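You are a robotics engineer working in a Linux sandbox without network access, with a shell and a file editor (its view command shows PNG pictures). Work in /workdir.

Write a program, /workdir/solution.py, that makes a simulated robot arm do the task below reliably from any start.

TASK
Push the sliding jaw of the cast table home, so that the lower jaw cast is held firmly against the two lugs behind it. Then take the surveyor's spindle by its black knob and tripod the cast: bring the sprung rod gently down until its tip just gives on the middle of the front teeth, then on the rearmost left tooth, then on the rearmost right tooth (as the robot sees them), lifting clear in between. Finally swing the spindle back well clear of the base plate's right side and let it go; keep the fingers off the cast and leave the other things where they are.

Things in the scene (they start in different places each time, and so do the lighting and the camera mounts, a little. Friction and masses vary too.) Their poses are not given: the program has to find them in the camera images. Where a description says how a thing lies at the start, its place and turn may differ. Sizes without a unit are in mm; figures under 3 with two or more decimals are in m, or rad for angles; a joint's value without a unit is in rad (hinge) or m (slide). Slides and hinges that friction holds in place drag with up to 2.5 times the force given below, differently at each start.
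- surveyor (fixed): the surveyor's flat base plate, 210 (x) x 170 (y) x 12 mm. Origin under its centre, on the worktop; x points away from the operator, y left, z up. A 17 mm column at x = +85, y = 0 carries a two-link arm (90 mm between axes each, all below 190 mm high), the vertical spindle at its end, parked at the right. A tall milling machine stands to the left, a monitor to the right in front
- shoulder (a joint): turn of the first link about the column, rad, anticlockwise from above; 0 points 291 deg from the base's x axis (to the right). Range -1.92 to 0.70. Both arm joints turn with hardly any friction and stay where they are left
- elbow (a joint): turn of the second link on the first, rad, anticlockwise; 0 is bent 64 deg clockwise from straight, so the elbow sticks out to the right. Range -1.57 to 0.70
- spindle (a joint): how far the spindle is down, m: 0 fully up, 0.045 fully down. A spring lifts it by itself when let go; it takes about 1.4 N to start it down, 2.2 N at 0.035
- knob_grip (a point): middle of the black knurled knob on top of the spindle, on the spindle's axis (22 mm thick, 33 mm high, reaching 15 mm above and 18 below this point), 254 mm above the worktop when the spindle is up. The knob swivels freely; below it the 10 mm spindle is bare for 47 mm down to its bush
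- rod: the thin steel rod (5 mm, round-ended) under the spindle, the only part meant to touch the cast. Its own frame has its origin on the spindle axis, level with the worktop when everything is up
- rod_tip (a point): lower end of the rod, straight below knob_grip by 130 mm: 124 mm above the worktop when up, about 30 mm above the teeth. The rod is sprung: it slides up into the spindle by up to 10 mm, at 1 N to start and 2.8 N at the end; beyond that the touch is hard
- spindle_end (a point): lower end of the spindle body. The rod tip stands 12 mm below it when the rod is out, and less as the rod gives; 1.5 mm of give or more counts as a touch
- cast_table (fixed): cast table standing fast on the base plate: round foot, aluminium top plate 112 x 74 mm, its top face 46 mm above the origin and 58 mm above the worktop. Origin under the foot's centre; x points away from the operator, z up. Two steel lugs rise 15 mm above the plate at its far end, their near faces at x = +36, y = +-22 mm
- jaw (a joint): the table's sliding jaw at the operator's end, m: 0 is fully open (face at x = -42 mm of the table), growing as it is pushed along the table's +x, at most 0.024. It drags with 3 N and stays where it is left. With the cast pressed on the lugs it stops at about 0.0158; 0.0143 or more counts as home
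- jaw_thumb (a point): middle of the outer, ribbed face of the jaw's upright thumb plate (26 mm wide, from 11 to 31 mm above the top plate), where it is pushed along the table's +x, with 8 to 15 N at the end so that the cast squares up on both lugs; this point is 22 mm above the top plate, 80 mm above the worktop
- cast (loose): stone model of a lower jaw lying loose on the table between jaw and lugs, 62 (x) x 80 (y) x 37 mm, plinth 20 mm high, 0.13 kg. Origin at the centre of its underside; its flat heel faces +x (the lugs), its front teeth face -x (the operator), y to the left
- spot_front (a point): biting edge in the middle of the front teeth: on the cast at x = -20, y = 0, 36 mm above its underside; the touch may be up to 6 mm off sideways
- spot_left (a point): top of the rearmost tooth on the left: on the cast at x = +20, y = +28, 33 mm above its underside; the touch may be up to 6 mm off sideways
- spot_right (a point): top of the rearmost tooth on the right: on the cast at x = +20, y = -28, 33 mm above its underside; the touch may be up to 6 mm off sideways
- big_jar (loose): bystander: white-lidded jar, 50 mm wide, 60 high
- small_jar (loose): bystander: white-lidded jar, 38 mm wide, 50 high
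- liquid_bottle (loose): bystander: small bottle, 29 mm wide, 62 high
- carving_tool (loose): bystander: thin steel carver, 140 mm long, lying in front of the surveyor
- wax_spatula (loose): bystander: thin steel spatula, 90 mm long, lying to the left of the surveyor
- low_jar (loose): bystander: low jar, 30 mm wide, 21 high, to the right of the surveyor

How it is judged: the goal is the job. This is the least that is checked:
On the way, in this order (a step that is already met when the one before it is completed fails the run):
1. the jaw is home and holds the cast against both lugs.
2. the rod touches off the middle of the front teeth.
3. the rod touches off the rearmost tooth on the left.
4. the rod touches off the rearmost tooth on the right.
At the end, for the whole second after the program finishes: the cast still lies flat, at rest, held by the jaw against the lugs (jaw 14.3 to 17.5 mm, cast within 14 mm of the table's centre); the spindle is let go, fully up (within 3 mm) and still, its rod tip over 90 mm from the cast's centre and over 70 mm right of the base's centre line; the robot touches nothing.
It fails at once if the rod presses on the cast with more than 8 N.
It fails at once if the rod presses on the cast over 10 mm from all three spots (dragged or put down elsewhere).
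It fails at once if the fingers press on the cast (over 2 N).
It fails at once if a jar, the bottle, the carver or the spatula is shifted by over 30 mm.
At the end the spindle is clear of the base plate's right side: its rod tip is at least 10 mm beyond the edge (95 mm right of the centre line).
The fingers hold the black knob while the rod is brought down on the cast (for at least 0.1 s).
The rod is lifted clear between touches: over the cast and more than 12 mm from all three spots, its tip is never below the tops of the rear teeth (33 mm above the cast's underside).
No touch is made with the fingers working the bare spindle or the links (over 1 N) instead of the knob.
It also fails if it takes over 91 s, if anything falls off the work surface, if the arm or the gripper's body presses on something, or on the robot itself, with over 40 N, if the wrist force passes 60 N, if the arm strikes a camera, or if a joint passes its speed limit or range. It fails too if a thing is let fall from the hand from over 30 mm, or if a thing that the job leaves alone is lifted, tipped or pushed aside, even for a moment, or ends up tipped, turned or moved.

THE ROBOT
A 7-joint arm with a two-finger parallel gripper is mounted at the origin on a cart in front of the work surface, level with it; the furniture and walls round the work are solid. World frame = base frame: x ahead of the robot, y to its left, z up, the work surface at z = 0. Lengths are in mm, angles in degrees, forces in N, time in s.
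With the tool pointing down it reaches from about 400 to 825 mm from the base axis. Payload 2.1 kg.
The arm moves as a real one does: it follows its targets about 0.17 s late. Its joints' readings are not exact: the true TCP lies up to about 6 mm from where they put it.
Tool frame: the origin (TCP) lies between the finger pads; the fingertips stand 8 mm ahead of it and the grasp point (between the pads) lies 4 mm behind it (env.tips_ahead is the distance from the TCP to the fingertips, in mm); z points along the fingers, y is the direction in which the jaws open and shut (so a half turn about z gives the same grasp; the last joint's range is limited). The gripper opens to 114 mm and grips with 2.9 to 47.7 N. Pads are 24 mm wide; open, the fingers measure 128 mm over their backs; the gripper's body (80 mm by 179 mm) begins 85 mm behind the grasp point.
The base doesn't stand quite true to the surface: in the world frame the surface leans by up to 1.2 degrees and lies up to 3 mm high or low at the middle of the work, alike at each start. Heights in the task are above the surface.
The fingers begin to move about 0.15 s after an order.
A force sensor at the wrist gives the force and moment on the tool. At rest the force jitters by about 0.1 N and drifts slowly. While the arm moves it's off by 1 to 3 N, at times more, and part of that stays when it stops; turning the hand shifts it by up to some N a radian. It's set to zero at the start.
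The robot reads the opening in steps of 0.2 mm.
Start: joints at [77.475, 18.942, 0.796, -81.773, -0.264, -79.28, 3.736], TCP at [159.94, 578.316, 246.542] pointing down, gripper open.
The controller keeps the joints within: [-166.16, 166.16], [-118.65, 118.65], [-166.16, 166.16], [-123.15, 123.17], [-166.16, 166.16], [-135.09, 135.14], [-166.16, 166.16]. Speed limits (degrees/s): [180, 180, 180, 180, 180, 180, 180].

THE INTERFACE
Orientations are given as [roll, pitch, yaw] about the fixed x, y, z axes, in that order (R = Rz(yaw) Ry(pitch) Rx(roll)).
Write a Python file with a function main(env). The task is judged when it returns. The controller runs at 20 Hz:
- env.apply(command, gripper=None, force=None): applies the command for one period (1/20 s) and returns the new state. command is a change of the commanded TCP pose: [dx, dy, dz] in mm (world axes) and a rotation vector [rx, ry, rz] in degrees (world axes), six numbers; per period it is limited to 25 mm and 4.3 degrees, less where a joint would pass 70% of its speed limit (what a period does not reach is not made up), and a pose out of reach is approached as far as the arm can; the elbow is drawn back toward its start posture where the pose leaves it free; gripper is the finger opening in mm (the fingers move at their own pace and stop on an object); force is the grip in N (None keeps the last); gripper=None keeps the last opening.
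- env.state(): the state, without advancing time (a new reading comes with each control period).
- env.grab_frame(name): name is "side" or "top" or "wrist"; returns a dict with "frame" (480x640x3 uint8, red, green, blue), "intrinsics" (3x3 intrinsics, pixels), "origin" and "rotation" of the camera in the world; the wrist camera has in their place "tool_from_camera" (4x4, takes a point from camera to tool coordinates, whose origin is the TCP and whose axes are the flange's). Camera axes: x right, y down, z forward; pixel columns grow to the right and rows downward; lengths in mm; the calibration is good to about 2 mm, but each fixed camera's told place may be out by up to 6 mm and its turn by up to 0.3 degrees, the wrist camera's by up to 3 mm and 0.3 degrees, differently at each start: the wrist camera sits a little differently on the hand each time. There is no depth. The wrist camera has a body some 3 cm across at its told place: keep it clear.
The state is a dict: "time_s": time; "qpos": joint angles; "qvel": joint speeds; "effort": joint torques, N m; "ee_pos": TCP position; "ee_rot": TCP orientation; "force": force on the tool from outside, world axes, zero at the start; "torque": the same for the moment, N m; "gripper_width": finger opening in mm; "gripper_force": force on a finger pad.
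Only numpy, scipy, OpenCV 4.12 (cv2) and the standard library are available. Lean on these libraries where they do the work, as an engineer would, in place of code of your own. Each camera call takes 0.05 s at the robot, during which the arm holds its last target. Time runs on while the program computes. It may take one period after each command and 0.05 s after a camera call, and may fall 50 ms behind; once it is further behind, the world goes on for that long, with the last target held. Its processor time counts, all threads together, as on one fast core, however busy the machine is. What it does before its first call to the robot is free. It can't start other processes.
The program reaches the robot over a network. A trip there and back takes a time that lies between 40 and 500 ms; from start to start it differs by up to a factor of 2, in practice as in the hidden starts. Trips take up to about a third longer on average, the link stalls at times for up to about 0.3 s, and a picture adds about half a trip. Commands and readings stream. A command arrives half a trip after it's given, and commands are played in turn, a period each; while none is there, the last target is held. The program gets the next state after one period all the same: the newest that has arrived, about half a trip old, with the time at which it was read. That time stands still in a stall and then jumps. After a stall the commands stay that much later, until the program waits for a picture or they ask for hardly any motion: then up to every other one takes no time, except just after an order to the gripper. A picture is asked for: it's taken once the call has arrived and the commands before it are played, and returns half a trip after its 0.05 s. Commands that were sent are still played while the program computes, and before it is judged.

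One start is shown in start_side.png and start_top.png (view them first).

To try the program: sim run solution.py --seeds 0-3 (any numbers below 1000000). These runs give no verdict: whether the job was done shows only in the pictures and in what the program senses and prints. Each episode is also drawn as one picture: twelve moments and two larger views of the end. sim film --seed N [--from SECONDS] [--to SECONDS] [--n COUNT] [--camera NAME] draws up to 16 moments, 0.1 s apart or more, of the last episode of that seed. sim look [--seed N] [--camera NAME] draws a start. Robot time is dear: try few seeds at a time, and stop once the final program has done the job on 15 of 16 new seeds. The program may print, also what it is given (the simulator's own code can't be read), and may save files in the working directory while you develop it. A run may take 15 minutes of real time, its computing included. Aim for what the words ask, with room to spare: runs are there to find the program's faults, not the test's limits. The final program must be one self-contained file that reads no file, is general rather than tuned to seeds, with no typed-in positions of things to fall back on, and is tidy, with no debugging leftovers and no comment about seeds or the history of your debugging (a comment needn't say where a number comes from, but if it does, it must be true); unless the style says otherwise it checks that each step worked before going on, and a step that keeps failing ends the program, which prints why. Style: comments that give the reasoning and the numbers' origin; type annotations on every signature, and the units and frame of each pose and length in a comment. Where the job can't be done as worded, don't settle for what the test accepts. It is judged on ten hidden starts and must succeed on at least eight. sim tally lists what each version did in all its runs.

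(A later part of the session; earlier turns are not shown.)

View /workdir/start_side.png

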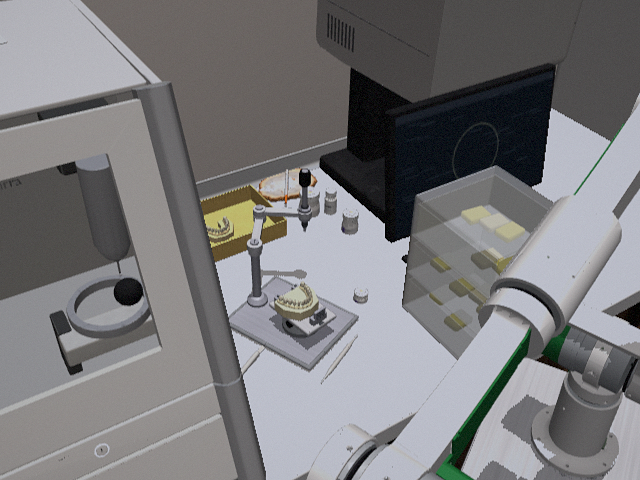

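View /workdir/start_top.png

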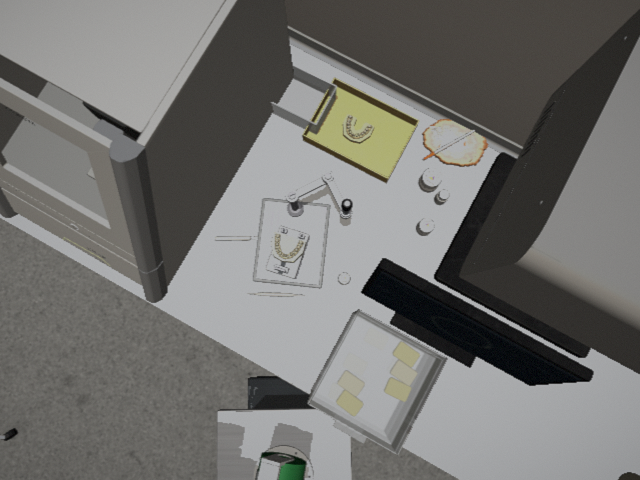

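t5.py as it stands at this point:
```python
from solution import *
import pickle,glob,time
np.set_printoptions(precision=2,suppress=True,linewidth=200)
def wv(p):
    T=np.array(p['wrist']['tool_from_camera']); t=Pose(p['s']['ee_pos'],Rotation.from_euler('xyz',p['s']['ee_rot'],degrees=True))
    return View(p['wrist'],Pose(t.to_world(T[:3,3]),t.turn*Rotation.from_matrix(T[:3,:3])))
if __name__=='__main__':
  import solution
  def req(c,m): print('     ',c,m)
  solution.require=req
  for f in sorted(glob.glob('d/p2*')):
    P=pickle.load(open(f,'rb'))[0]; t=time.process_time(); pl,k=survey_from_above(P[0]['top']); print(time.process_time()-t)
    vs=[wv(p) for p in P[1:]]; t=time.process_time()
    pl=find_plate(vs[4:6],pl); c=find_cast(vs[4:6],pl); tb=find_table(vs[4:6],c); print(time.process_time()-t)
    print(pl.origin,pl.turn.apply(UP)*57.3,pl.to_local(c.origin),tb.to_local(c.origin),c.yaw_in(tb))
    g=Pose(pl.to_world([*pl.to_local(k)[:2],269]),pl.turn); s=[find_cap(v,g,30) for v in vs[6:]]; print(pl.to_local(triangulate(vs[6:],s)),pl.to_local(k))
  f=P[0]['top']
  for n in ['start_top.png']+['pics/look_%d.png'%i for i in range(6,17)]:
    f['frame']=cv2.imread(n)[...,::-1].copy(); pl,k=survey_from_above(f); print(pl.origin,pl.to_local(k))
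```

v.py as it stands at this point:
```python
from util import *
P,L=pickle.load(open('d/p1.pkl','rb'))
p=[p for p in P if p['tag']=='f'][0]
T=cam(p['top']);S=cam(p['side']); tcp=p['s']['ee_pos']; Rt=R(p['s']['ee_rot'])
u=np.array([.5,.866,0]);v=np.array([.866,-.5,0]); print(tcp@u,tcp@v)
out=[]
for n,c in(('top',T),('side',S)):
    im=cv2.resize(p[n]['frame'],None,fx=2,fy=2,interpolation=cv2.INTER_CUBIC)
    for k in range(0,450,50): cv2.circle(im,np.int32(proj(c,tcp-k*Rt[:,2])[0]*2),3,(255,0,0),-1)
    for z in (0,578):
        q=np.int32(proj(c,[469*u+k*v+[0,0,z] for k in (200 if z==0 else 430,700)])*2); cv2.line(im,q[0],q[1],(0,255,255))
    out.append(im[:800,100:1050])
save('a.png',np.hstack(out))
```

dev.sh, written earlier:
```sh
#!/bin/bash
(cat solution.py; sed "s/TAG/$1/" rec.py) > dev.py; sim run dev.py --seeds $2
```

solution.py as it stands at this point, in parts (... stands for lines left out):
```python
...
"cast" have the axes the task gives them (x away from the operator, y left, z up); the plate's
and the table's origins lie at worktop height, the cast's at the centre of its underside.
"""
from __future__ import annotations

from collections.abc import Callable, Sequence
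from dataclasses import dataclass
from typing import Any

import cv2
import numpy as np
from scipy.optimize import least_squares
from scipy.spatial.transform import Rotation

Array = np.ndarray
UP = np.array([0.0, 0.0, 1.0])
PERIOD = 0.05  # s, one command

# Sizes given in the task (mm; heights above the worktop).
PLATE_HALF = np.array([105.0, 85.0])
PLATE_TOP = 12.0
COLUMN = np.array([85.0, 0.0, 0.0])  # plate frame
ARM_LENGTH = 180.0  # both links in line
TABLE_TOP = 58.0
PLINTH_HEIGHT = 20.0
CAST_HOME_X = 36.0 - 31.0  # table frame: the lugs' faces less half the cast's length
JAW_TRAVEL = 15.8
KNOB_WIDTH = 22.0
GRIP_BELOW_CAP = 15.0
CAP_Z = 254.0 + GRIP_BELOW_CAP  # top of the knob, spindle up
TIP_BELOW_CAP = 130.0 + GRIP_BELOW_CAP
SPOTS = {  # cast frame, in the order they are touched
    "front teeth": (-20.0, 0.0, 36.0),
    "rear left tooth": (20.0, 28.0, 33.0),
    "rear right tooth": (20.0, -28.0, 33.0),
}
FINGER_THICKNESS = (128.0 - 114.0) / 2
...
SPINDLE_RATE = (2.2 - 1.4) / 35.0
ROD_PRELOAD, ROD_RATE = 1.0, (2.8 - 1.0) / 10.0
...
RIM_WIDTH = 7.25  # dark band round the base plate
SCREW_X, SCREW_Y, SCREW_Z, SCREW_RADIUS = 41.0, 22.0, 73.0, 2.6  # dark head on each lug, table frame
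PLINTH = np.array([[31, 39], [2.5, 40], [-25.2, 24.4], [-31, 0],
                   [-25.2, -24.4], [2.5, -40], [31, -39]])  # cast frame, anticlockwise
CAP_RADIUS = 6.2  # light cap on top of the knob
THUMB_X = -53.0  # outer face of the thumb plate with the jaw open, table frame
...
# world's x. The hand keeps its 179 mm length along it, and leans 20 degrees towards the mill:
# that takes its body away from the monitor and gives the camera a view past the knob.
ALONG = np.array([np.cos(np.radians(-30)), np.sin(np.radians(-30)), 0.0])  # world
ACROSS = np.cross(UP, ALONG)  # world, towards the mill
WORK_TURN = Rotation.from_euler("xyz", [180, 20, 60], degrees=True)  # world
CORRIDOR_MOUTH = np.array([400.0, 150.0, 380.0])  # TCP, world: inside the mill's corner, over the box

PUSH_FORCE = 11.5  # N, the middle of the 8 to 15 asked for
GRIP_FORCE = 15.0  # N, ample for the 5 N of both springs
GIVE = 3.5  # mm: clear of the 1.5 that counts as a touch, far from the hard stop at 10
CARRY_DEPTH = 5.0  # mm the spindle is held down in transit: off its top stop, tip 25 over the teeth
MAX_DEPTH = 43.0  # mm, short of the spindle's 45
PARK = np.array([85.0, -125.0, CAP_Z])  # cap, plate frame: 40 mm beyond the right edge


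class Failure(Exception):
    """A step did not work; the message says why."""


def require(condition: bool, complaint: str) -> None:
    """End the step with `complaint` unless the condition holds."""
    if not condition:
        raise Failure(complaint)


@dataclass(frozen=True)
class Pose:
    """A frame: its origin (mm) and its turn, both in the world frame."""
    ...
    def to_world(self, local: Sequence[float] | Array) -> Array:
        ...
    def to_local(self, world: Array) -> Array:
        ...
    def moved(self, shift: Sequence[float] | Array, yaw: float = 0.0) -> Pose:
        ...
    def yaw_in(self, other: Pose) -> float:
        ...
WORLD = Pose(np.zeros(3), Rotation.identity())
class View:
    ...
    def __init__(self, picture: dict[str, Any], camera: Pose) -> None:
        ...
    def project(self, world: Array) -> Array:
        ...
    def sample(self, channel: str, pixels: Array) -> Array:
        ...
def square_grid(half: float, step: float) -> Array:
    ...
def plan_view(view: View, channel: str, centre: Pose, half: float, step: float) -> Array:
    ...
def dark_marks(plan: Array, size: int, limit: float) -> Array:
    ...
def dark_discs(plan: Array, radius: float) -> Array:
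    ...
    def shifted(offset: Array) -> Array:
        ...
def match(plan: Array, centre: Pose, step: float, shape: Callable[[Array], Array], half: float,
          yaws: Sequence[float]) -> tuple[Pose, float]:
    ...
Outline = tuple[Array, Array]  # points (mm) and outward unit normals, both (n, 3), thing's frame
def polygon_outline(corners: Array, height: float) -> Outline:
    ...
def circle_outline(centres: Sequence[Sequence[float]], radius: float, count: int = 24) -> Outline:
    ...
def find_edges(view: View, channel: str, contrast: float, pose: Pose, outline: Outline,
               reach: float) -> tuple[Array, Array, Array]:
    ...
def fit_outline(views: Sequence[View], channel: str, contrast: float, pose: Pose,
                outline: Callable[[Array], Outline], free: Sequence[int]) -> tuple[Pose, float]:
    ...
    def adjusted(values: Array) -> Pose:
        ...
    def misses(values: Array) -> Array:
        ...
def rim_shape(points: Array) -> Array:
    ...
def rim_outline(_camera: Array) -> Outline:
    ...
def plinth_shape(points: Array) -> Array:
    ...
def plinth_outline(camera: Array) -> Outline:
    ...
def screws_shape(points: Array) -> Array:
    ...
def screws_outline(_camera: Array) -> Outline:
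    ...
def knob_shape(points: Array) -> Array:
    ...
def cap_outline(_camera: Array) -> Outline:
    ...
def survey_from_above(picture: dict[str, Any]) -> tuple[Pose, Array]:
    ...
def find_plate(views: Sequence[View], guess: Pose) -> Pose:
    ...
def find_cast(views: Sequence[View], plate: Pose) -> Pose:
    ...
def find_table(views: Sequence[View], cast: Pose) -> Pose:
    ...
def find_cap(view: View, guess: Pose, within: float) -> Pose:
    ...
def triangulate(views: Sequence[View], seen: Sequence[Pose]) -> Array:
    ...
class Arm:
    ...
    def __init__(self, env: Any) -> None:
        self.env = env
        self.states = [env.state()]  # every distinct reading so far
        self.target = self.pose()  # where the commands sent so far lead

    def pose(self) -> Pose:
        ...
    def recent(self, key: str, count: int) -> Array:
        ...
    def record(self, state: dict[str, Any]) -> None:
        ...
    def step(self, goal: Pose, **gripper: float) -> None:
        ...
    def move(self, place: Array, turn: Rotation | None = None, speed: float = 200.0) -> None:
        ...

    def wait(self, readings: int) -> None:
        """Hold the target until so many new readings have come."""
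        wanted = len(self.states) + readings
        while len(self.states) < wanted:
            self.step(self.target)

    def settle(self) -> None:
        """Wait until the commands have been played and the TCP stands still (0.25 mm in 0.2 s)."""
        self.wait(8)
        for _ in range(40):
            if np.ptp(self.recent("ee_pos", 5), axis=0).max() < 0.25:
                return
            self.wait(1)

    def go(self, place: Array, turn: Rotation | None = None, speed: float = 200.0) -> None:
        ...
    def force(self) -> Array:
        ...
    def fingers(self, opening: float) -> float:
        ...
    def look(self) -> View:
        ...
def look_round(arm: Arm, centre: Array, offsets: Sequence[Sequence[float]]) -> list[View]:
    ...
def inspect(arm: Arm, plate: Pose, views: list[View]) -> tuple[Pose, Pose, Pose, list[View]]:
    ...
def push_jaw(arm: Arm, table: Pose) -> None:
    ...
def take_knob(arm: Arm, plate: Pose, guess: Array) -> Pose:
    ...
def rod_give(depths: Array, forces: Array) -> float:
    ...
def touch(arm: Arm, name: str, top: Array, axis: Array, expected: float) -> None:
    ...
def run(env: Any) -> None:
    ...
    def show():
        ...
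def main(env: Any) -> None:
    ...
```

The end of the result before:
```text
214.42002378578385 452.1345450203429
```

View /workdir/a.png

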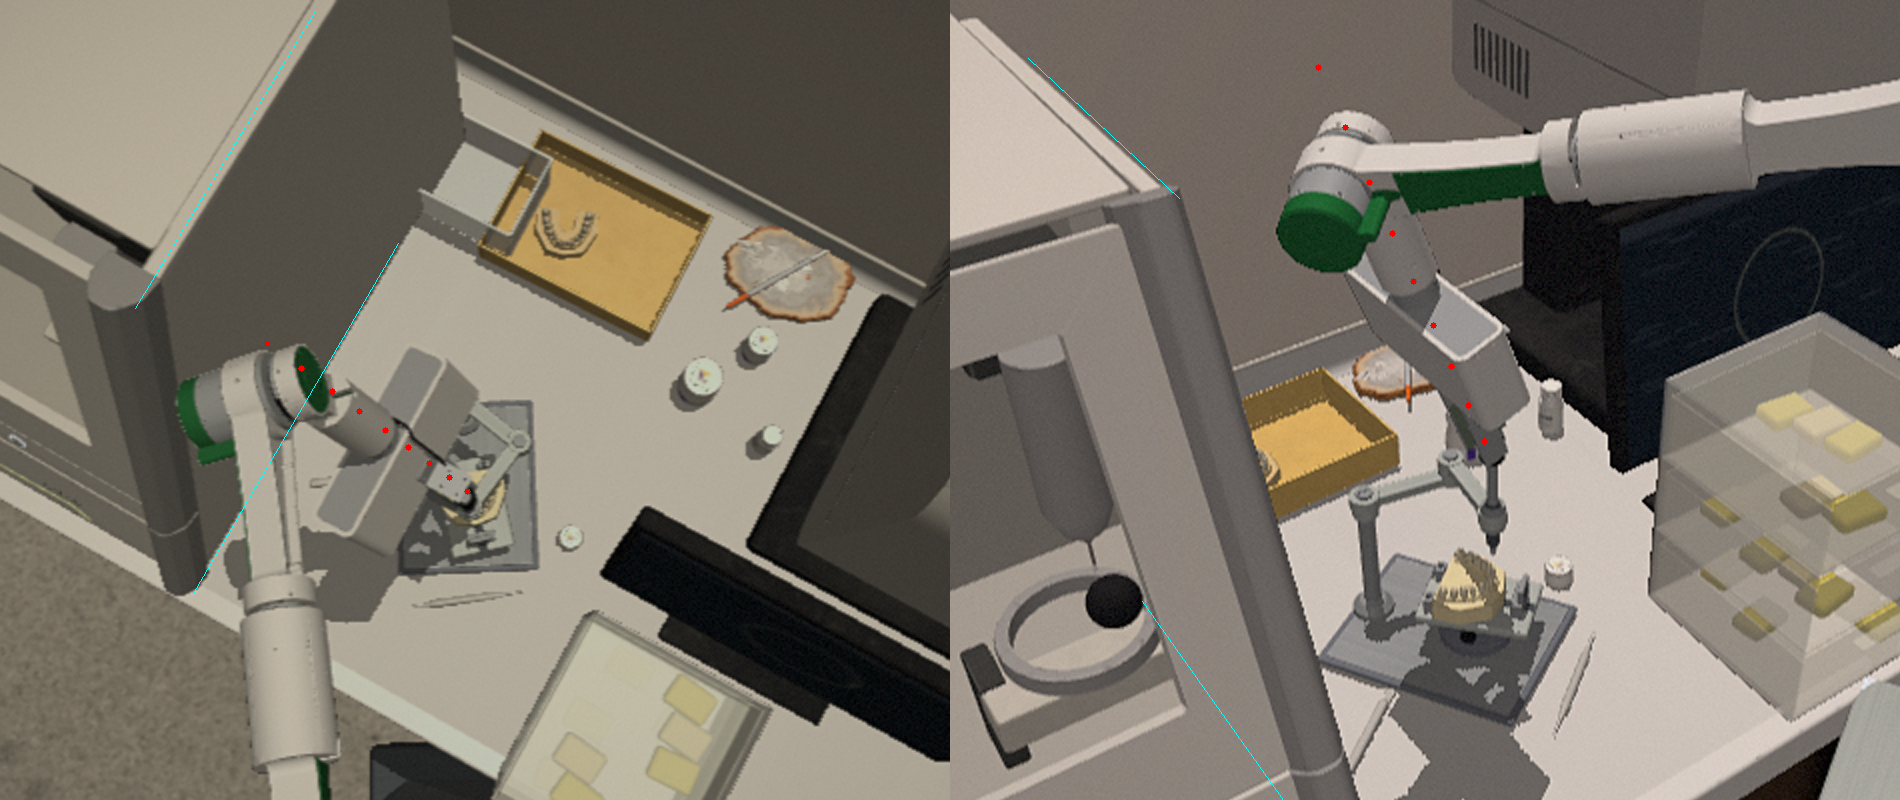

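```bash
cd /workdir; cat >> v.py <<'E'
def t(n,a,b):
    a=(np.array(a)+[100,0])/2;b=(np.array(b)+[100-950,0])/2
    q=tri([ray(T,a),ray(S,b)]);print(n,np.round([q@u,q@v,q[2]]),np.round([(q-tcp)@u,(q-tcp)@v,(q-tcp)[2]]),(proj(T,q)-a).round(1))
t('cap',(187,408),(1320,232)); t('cap far',(181,378),(1282,215));t('othercap',(311,381),(1357,135))
print(p['s']['qpos'])
from t5 import *
import solution
f=p['top']
for g in glob.glob('d/p2*')+glob.glob('d/p0*'):
    d=pickle.load(open(g,'rb')); d=d[0][0] if 'p2' in g else d
    pl,k=survey_from_above(d['top']); print(round(pl.origin@u),round(pl.origin@v),round(pl.yaw_in(WORLD)),round(k@u),round(k@v))
E
python3 v.py
```

```text
214.42002378578385 452.1345450203429
cap [400. 382. 556.] [186. -71. 300.] [[1.2 2.4]]
cap far [415. 400. 564.] [201. -52. 308.] [[0.7 1.3]]
othercap [327. 447. 577.] [112.  -5. 322.] [[-0.3 -0.6]]
[ 13.20890394  15.01882555  -4.19308296 -89.90305232 -14.67322586
 -87.91820068 -48.68003687]
189 528 0 102 639
225 517 -8 129 645
255 426 -10 153 549
252 540 -16 154 609
250 521 -16 145 612
235 472 -18 121 544
242 472 0 164 605
213 477 -4 123 594
```

```bash
cd /workdir; python3 - <<'E'
s=open('solution.py').read()
a=s.index('THUMB_X = ');b=s.index('PUSH_FORCE = ')
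s=s[:a]+'''THUMB_X = -55.0  # outer face of the thumb plate with the jaw open, table frame; checked by touch

# The workcell. The controller's target begins at the start place the task gives, whatever the
# joints read there.
START = np.array([159.94, 578.316, 246.542])  # TCP, world
# The surveyor stands in a corridor between the mill and the monitor. Its course and the lengths
# below were triangulated from the two fixed cameras.
CORRIDOR = Rotation.from_euler("z", -30, degrees=True)  # world; x along it, y towards the mill
CORRIDOR_MOUTH = np.array([400.0, 150.0, 380.0])  # TCP, world: inside the mill's corner, over the box
MILL_SIDE = 469.0  # mm, along the corridor's y
WRIST_BACK, WRIST_HALF_WIDTH = 345.0, 85.0  # mm: the wrist's housing, behind and beside the TCP

'''+s[b:]
s=s.replace('''PUSH_FORCE = 11.5  # N, the middle of the 8 to 15 asked for''','''PUSH_FORCE = 12.0  # N: within the 8 to 15 asked for, over the worst drag (7.5, and 1.3 for the cast)''')
s=s.replace('''        self.target = self.pose()  # where the commands sent so far lead''','''        self.target = Pose(START, self.pose().turn)  # where the commands sent so far lead''')
a=s.index('    def settle(')
s=s[:a]+'''    def miss(self) -> float:
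        """How far the newest reading is from the target, mm."""
        return float(np.linalg.norm(self.pose().origin - self.target.origin))

    def settle(self) -> None:
        """Wait, 2.4 s at most, until the TCP is at its target and still (0.25 mm in 0.2 s)."""
        self.wait(8)
        for _ in range(40):
            if self.miss() < 1.0 and np.ptp(self.recent("ee_pos", 5), axis=0).max() < 0.25:
                return
            self.wait(1)

    def go(self, place: Array, turn: Rotation | None = None, speed: float = 200.0) -> None:
        """Move to `place` (mm) and come to rest there."""
        self.move(place, turn, speed)
        self.settle()
        require(self.miss() < 5.0, f"the arm stopped {self.miss():.0f} mm from its goal")

    def force(self, count: int) -> Array:
        """The force on the hand (N, world), averaged over the last `count` readings."""
        return self.recent("force", count).mean(axis=0)

    def width(self) -> float:
        """The newest reading of the fingers' opening, mm."""
        return float(self.states[-1]["gripper_width"])

    def order_fingers(self, opening: float) -> None:
        """Start the fingers towards `opening` (mm), without waiting for them."""
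        self.step(self.target, gripper=opening, force=GRIP_FORCE)

    def move_fingers(self, opening: float) -> None:
        """Move the fingers towards `opening` (mm) and wait, 2.5 s at most, until they stop."""
        before = self.width()
        self.order_fingers(opening)
        for _ in range(50):
            self.wait(1)
            if abs(self.width() - before) > 2.0 and np.ptp(self.recent("gripper_width", 5)) < 0.5:
                return

    def look(self) -> View:
        """A wrist camera picture; call it at rest, so that the reading belongs to it."""
        picture = self.env.grab_frame("wrist")
        self.record(self.env.state())
        tool, mount = self.pose(), np.asarray(picture["tool_from_camera"])
        camera = Pose(tool.to_world(mount[:3, 3]), tool.turn * Rotation.from_matrix(mount[:3, :3]))
        return View(picture, camera)


def attempt(what: str, step: Callable[[], Result]) -> Result:
    """Do a step, and once more if it fails; the time allowed leaves no room for a third try."""
    try:
        return step()
    except Failure as failure:
        print(f"Trying again to {what}: {failure}.")
    try:
        return step()
    except Failure as failure:
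        raise GiveUp(f"could not {what}: {failure}") from failure


def hand_turn(frame: Rotation, lean: float) -> Rotation:
    """The hand pointing down, jaws opening along the frame's x, leaning `lean` degrees to its y.

    The camera is then on the side the hand leans to.
    """
    return frame * Rotation.from_euler("xyz", [180, lean, 90], degrees=True)


def choose_lean(plate: Pose) -> float:
    """How far (degrees, up to 20) to lean the hand away from the monitor.

    The nearer the plate is to the monitor the more lean is needed, and the more the mill
    allows: the wrist stays 30 mm off the mill with the TCP at the left tooth, which is up to
    45 mm left of the plate's centre.
    """
    room = MILL_SIDE - 30.0 - WRIST_HALF_WIDTH - (CORRIDOR.inv().apply(plate.origin)[1] + 45.0)
    return float(np.clip(np.degrees(np.arcsin(room / WRIST_BACK)), 0.0, 20.0))


def rod_give(depths: Array, forces: Array) -> float:
    """How far the rod has given (mm) at the last of some readings of depth (mm) and force (N).

    Tries each depth for the first contact and keeps the one at which the two springs explain
    the forces best; the sensor's offset does not change the variance, so it drops out.
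    """
    contacts = np.arange(depths.min() + 1.0, depths.max() + 1.5, 0.1)
    give = depths - contacts[:, None]
    springs = SPINDLE_RATE * depths + (give > 0) * (ROD_PRELOAD + ROD_RATE * give)
    return max(0.0, float(depths[-1] - contacts[np.var(forces - springs, axis=1).argmin()]))


class Job:
    """The task's steps, and what they have measured so far; all poses are in the world frame."""

    table: Pose
    cast: Pose
    cap: Pose  # the knob's cap when it was gripped, spindle up; axes as the plate's
    grip: Array  # mm, from the cap to the TCP while the knob is held

    def __init__(self, env: Any) -> None:
        self.arm = Arm(env)
        self.plate, self.knob = attempt("find the surveyor", lambda: survey_from_above(env.grab_frame("top")))
        self.lean = choose_lean(self.plate)
        self.plate_views: list[View] = []
        # Each inspection stands a little aside from the last, which moves the hand's shadow.
        self.asides = cycle([0.0, 15.0, -10.0])

    @property
    def axis(self) -> Array:
        """The spindle's direction, upwards, world."""
        return self.plate.turn.apply(UP)

    def run(self) -> None:
        """The whole task."""
        self.arm.order_fingers(0.0)  # shut, they hide the least and make a pusher
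        self.arm.move(CORRIDOR_MOUTH, hand_turn(CORRIDOR, 0.0), speed=300.0)
        attempt("measure the cast and its table", self.inspect)
        attempt("clamp the cast", self.clamp)
        attempt("grip the knob", self.take_knob)
        for name, spot in SPOTS.items():
            attempt(f"touch the {name}", partial(self.touch, name, self.cast.to_world(spot)))
        attempt("park the spindle", self.park)

    def look_round(self, centre: Array, offsets: Sequence[Sequence[float]]) -> list[View]:
        """Pictures with the TCP at offsets (mm, the corridor's axes) from a world point."""
        views = []
        for offset in offsets:
            self.arm.go(centre + CORRIDOR.apply(offset), hand_turn(CORRIDOR, self.lean))
            views.append(self.arm.look())
        return views

    def inspect(self) -> None:
        """Measure plate, cast and table from two places 80 mm apart."""
        # 240 mm up the fingers pass over the links, and the arm stands much as it will for the touches.
        aside = next(self.asides)
        views = self.look_round(self.plate.to_world((-20, 0, 240)), [(-45, aside - 30, 0), (35, aside - 20, 0)])
        self.plate = find_plate(self.plate_views + views, self.plate)
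        self.plate_views += views
        self.cast = find_cast(views, self.plate)
        self.table = find_table(views, self.cast)

    def clamp(self) -> None:
        """Push the jaw home, and see that the cast's heel lies on both lugs."""
        force = self.push_jaw()
        attempt("measure the clamped cast", self.inspect)
        gap = CAST_HOME_X - self.table.to_local(self.cast.origin)[0]
        skew = self.cast.yaw_in(self.table)
        report = f"pushed with {force:.1f} N, heel {gap:.1f} mm from the lugs and {skew:.1f} degrees askew"
        # 1.5 mm is what the task allows the jaw short of its stop; 3 degrees is 1.2 mm at a lug.
        require(force > 8.0 and abs(gap) < 1.5 and abs(skew) < 3.0, report)
        print(f"Jaw home: {report}.")

    def push_jaw(self) -> float:
        """Push the thumb plate with the flat back of the shut fingers; returns the last force, N."""
        arm = self.arm
        forward = self.table.turn.apply([1.0, 0.0, 0.0])
        # With the TCP at the thumb plate's middle, the fingertips stay 10 mm or more over the table.
        touching = self.table.to_world((THUMB_X - FINGER_THICKNESS, 0, THUMB_Z))
        start = touching - 10.0 * forward
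        arm.move(start + 130.0 * UP, hand_turn(self.table.turn, self.lean))
        arm.go(start, speed=120.0)
        zero = arm.force(5)

        for _ in range(round(14.0 / PERIOD)):
            load = arm.force(3) - zero
            push = -load @ forward
            travel = (arm.recent("ee_pos", 8) - touching) @ forward
            stopped = push > PUSH_FORCE - 1.5 and np.ptp(travel) < 0.15
            if stopped or travel[-1] > JAW_TRAVEL + 7.0:
                break
            # The arm yields about 1 mm for 2 N. It also tries to dip as it yields, which would
            # bear down on the jaw, so the target rises with the upward load. Both gains are
            # low enough for readings that come half a second late.
            velocity = np.clip(0.9 * (PUSH_FORCE - push), -2.0, 6.0) * forward + 0.3 * load[2] * UP
            readings = len(arm.states)
            arm.step(Pose(arm.target.origin + PERIOD * velocity, arm.target.turn))
            if len(arm.states) == readings:  # the link has stalled: don't push on blind
                arm.wait(1)
        print("push", push, load, travel[-1])

        clear = touching + (travel[-1] - 10.0) * forward
        arm.move(clear, speed=30.0)
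        arm.move(clear + 130.0 * UP)
        require(stopped, f"the jaw did not come to a firm stop ({push:.1f} N after {travel[-1]:.1f} mm)")
        return float(push)

    def take_knob(self) -> None:
        """Find the knob, grip it, and measure where it sits between the pads."""
        arm = self.arm
        guess = self.plate.moved((*self.plate.to_local(self.knob)[:2], CAP_Z))
        arm.move(np.r_[arm.target.origin[:2], guess.origin[2] + 45.0])  # fingertips over the knob's top
        arm.order_fingers(114.0)
        views = self.look_round(guess.origin, [(-45, 40, 40), (10, -5, 32)])
        seen = [find_cap(view, guess, 30.0) for view in views]
        cap = Pose(triangulate(views, seen), self.plate.turn)
        height = self.plate.to_local(cap.origin)[2]
        print("cap", height, self.lean, self.plate.origin, self.axis * 57.3, self.plate.to_local(self.cast.origin))
        require(abs(height - CAP_Z) < 6.0, f"what was taken for the knob's cap is {height:.0f} mm high")
        self.knob = cap.origin

        arm.order_fingers(50.0)
        arm.go(cap.to_world((0, 0, -GRIP_BELOW_CAP)), speed=60.0)
        arm.move_fingers(0.0)
        try:
            self.check_grip()
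            # The pads centre the knob one way only, so look where it has ended up.
            self.cap = find_cap(arm.look(), cap, 10.0)
        except Failure:
            arm.move_fingers(50.0)
            raise
        self.grip = arm.pose().origin - self.cap.origin
        arm.move(arm.target.origin - CARRY_DEPTH * self.axis)

    def check_grip(self) -> None:
        """Make sure that the knob is between the pads."""
        width = self.arm.width()
        require(abs(width - KNOB_WIDTH) < 3.0, f"the fingers are {width:.1f} mm apart, not on the knob")

    def tcp_over(self, point: Array, depth: float) -> Array:
        """The TCP (mm, world) that has the spindle's axis on a world point, `depth` mm down."""
        return self.cap.to_world((*self.cap.to_local(point)[:2], -depth)) + self.grip

    def touch(self, name: str, spot: Array) -> None:
        """Lower the rod on a spot (mm, world) until it is felt to give, and lift it clear."""
        arm = self.arm
        contact = -self.cap.to_local(spot)[2] - TIP_BELOW_CAP  # the depth at which it should touch
        arm.go(self.tcp_over(spot, CARRY_DEPTH), speed=80.0)
        self.check_grip()
        # The last 7 mm of free travel are slow as well: they give the force without contact.
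        depth = contact - 7.0
        arm.go(self.tcp_over(spot, depth), speed=30.0)
        first, zero = len(arm.states) - 4, arm.force(4)

        goal, give = min(contact + GIVE, MAX_DEPTH), 0.0
        for _ in range(4):
            # At 5 mm/s the force reads true to about 0.3 N; 3 N means the rod's travel is used up.
            while depth < goal and (arm.force(3) - zero) @ self.axis < 3.0:
                depth = min(goal, depth + 5.0 * PERIOD)
                arm.step(Pose(self.tcp_over(spot, depth), arm.target.turn))
            arm.settle()
            count = len(arm.states) - first
            depths = -self.cap.to_local(arm.recent("ee_pos", count) - self.grip)[:, 2]
            give = rod_give(depths, arm.recent("force", count) @ self.axis)
            if give > GIVE - 1.0:
                break
            goal = min(depth + GIVE - give, MAX_DEPTH)
        arm.look()

        arm.go(self.tcp_over(spot, CARRY_DEPTH), speed=40.0)
        require(give > GIVE - 1.0, f"the rod gave only {give:.1f} mm with the spindle {depth:.0f} mm down")
        print(f"Touched the {name}: the rod gave {give:.1f} mm with the spindle {depth:.1f} mm down.")

    def park(self) -> None:
        """Swing the spindle aside, let it up and let go, and see that it stays there."""
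        arm = self.arm
        if abs(arm.width() - KNOB_WIDTH) > 3.0:  # a second try
            self.take_knob()
        place = self.plate.to_world(PARK)
        arm.move(self.tcp_over(place, CARRY_DEPTH), speed=80.0)
        arm.go(self.tcp_over(place, 0.0))
        arm.move_fingers(60.0)
        arm.go(self.tcp_over(place, -50.0))
        expected = self.cap.moved((*self.cap.to_local(place)[:2], 0))
        self.knob = find_cap(arm.look(), expected, 30.0).origin
        beyond = -self.plate.to_local(self.knob)[1] - PLATE_HALF[1]
        require(beyond > 25.0, f"it is only {beyond:.0f} mm beyond the plate's edge")
        print(f"Spindle let go {beyond:.0f} mm beyond the plate's right edge.")


def main(env: Any) -> None:
    """Do the task, or say why it could not be done."""
    try:
        Job(env).run()
    except GiveUp as reason:
        print(f"Stopped: {reason}.")
'''
s=s.replace('''    """A step did not work; the message says why."""
''','''    """A step did not work; the message says why."""


class GiveUp(Exception):
    """A step has failed twice, which ends the program."""
''')
s=s.replace('from typing import Any','from functools import partial\nfrom itertools import cycle\nfrom typing import Any, TypeVar').replace('Array = np.ndarray\n','Array = np.ndarray\nResult = TypeVar("Result")\n')
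s=s.replace('JAW_TRAVEL = 15.8\n','JAW_TRAVEL = 15.8\nTHUMB_Z = 80.0\n')
open('solution.py','w').write(s)
E
./dev.sh b 7,8,11,0
```

```text
seed 7: ran (61.35 s, 0.94 s of it while the program computed)
  peaks (forces smoothed over 0.04 s; joint_speed as a share of its limit): {'wrist_N': 11.17, 'joint_speed': 0.25}
  printed:
    push 10.60165206810912 [-10.33346566   3.59081013   3.5373064 ] 18.315379787195543
    Jaw home: pushed with 10.6 N, heel -0.2 mm from the lugs and 0.5 degrees askew.
    cap 271.89015805750745 8.63597172434128 [ 4.99535447e+02  4.59746042e-01 -2.77218013e+00] [ 1.2147611  -0.05996478 57.28709069] [-18.7383482    9.7002204   59.59271638]
    Touched the front teeth: the rod gave 3.9 mm with the spindle 34.8 mm down.
    Touched the rear left tooth: the rod gave 4.0 mm with the spindle 37.8 mm down.
    Touched the rear right tooth: the rod gave 3.9 mm with the spindle 37.8 mm down.
    Spindle let go 40 mm beyond the plate's right edge.
    d/b_1454_371.pkl
seed 8: ran (57.87 s, 0.96 s of it while the program computed)
  peaks (forces smoothed over 0.04 s; joint_speed as a share of its limit): {'wrist_N': 11.16, 'joint_speed': 0.22}
  printed:
    push 10.511495968677677 [-10.31215429   2.61288108   3.20424586] 17.80316262295404
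    Jaw home: pushed with 10.5 N, heel -0.1 mm from the lugs and 0.1 degrees askew.
    cap 269.1855489768717 20.0 [ 551.23312313 -103.2699946    -2.13471559] [ 0.69635926  0.2967994  57.29499973] [-9.4360814  -3.69419462 58.40534063]
    Touched the front teeth: the rod gave 3.9 mm with the spindle 33.3 mm down.
    Touched the rear left tooth: the rod gave 3.6 mm with the spindle 36.3 mm down.
    Touched the rear right tooth: the rod gave 3.4 mm with the spindle 36.3 mm down.
    Spindle let go 40 mm beyond the plate's right edge.
    d/b_1477_345.pkl
seed 11: ran (56.34 s, 0.73 s of it while the program computed)
  peaks (forces smoothed over 0.04 s; joint_speed as a share of its limit): {'wrist_N': 10.64, 'joint_speed': 0.19}
  printed:
    push 10.523370500738778 [-9.24577964  4.92854646  3.06191453] 15.587154844979239
    Jaw home: pushed with 10.5 N, heel -0.3 mm from the lugs and 0.1 degrees askew.
    cap 269.0161001979059 9.515474330879698 [602.44584927 -56.77949394  -4.55256074] [ 1.15762989  0.41093993 57.28683113] [-21.3108012    9.53667822  59.28369363]
    Touched the front teeth: the rod gave 2.7 mm with the spindle 32.2 mm down.
    Touched the rear left tooth: the rod gave 2.9 mm with the spindle 35.2 mm down.
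    Touched the rear right tooth: the rod gave 3.6 mm with the spindle 36.4 mm down.
    Spindle let go 40 mm beyond the plate's right edge.
    d/b_1456_347.pkl
seed 0: ran (60.38 s, 1.12 s of it while the program computed)
  peaks (forces smoothed over 0.04 s; joint_speed as a share of its limit): {'wrist_N': 10.94, 'joint_speed': 0.21}
  printed:
    push 10.562542199897285 [-9.75487354  4.74236338  2.87688204] 17.69643850244792
    Jaw home: pushed with 10.6 N, heel -0.2 mm from the lugs and 0.1 degrees askew.
    cap 270.30308890412823 12.461422099136053 [520.00220464 -38.21060209  -2.09113668] [1.45588959e+00 3.32639558e-02 5.72814916e+01] [-10.89427091  13.73637864  59.18893143]
    Touched the front teeth: the rod gave 3.1 mm with the spindle 33.6 mm down.
    Touched the rear left tooth: the rod gave 3.3 mm with the spindle 36.6 mm down.
    Touched the rear right tooth: the rod gave 3.2 mm with the spindle 36.6 mm down.
    Spindle let go 40 mm beyond the plate's right edge.
    d/b_1462_370.pkl
seed 0 drawn, picture: /workdir/pics/film_14_0.png
seed 7 drawn, picture: /workdir/pics/film_14_7.png
seed 8 drawn, picture: /workdir/pics/film_14_8.png
seed 11 drawn, picture: /workdir/pics/film_14_11.png
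4 run
```

```bash
cd /workdir; cat > chk.py <<'E'
from t5 import *
import sys
cols=[]
for f in sys.argv[1:]:
    P,L=pickle.load(open(f,'rb')); pl,k=survey_from_above(P[0]['top']); W=[p for p in P if p['n']=='wrist']; vs=[wv(p) for p in W]
    pl=find_plate(vs[:4],pl); c=find_cast(vs[2:4],pl); col=[]
    for p,v,sp in zip(W[-4:-1],vs[-4:-1],SPOTS.values()):
        c1,sh=fit_outline([v],'yellow',.01,c,plinth_outline,(0,1)); print(f,c.to_local(c1.origin),round(sh,2))
        uv=v.project(c1.to_world(sp)); o=np.int32(uv)-[20,14]; K=10
        im=cv2.resize(np.uint8(255*(p['wrist']['frame'][o[1]:o[1]+44,o[0]:o[0]+40]/255.)**.7),None,fx=K,fy=K,interpolation=cv2.INTER_CUBIC)[...,::-1].copy()
        px=lambda q:np.int32((v.project(c1.to_world(q))-o+.5)*K)
        cv2.circle(im,px(sp),3,(0,0,255),-1)
        for h,r,cl in((0,6,(0,0,255)),(8.5,3,(0,255,0)),(20,6.5,(255,255,0))): cv2.polylines(im,[px(circle_outline([np.add(sp,(0,0,h))],r)[0])],True,cl)
        col.append(im)
    cols.append(np.vstack(col))
cv2.imwrite('b.png',np.hstack(cols))
E
python3 chk.py d/b_*; cp b.png c.png; python3 plot.py d/b_1454_371.pkl
```

View /workdir/c.png

View /workdir/a.png

View /workdir/pics/film_14_8.png

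```text
d/b_1454_371.pkl [ 0.28 -0.04  0.  ] 0.84
d/b_1454_371.pkl [-0.57 -0.07 -0.  ] 0.82
d/b_1454_371.pkl [-0.13  0.15  0.  ] 0.91
d/b_1456_347.pkl [-0.22 -0.32  0.  ] 0.82
d/b_1456_347.pkl [-0.34  0.19 -0.  ] 0.7
d/b_1456_347.pkl [0.17 0.34 0.  ] 0.95
d/b_1462_370.pkl [ 0.03  0.14 -0.  ] 0.85
d/b_1462_370.pkl [-0.49  0.17 -0.  ] 0.94
d/b_1462_370.pkl [-0.06  0.45  0.  ] 0.94
d/b_1477_345.pkl [ 0.3  -0.01 -0.  ] 0.93
d/b_1477_345.pkl [-0.76 -0.06 -0.  ] 0.74
d/b_1477_345.pkl [0.2  0.48 0.  ] 0.8
```

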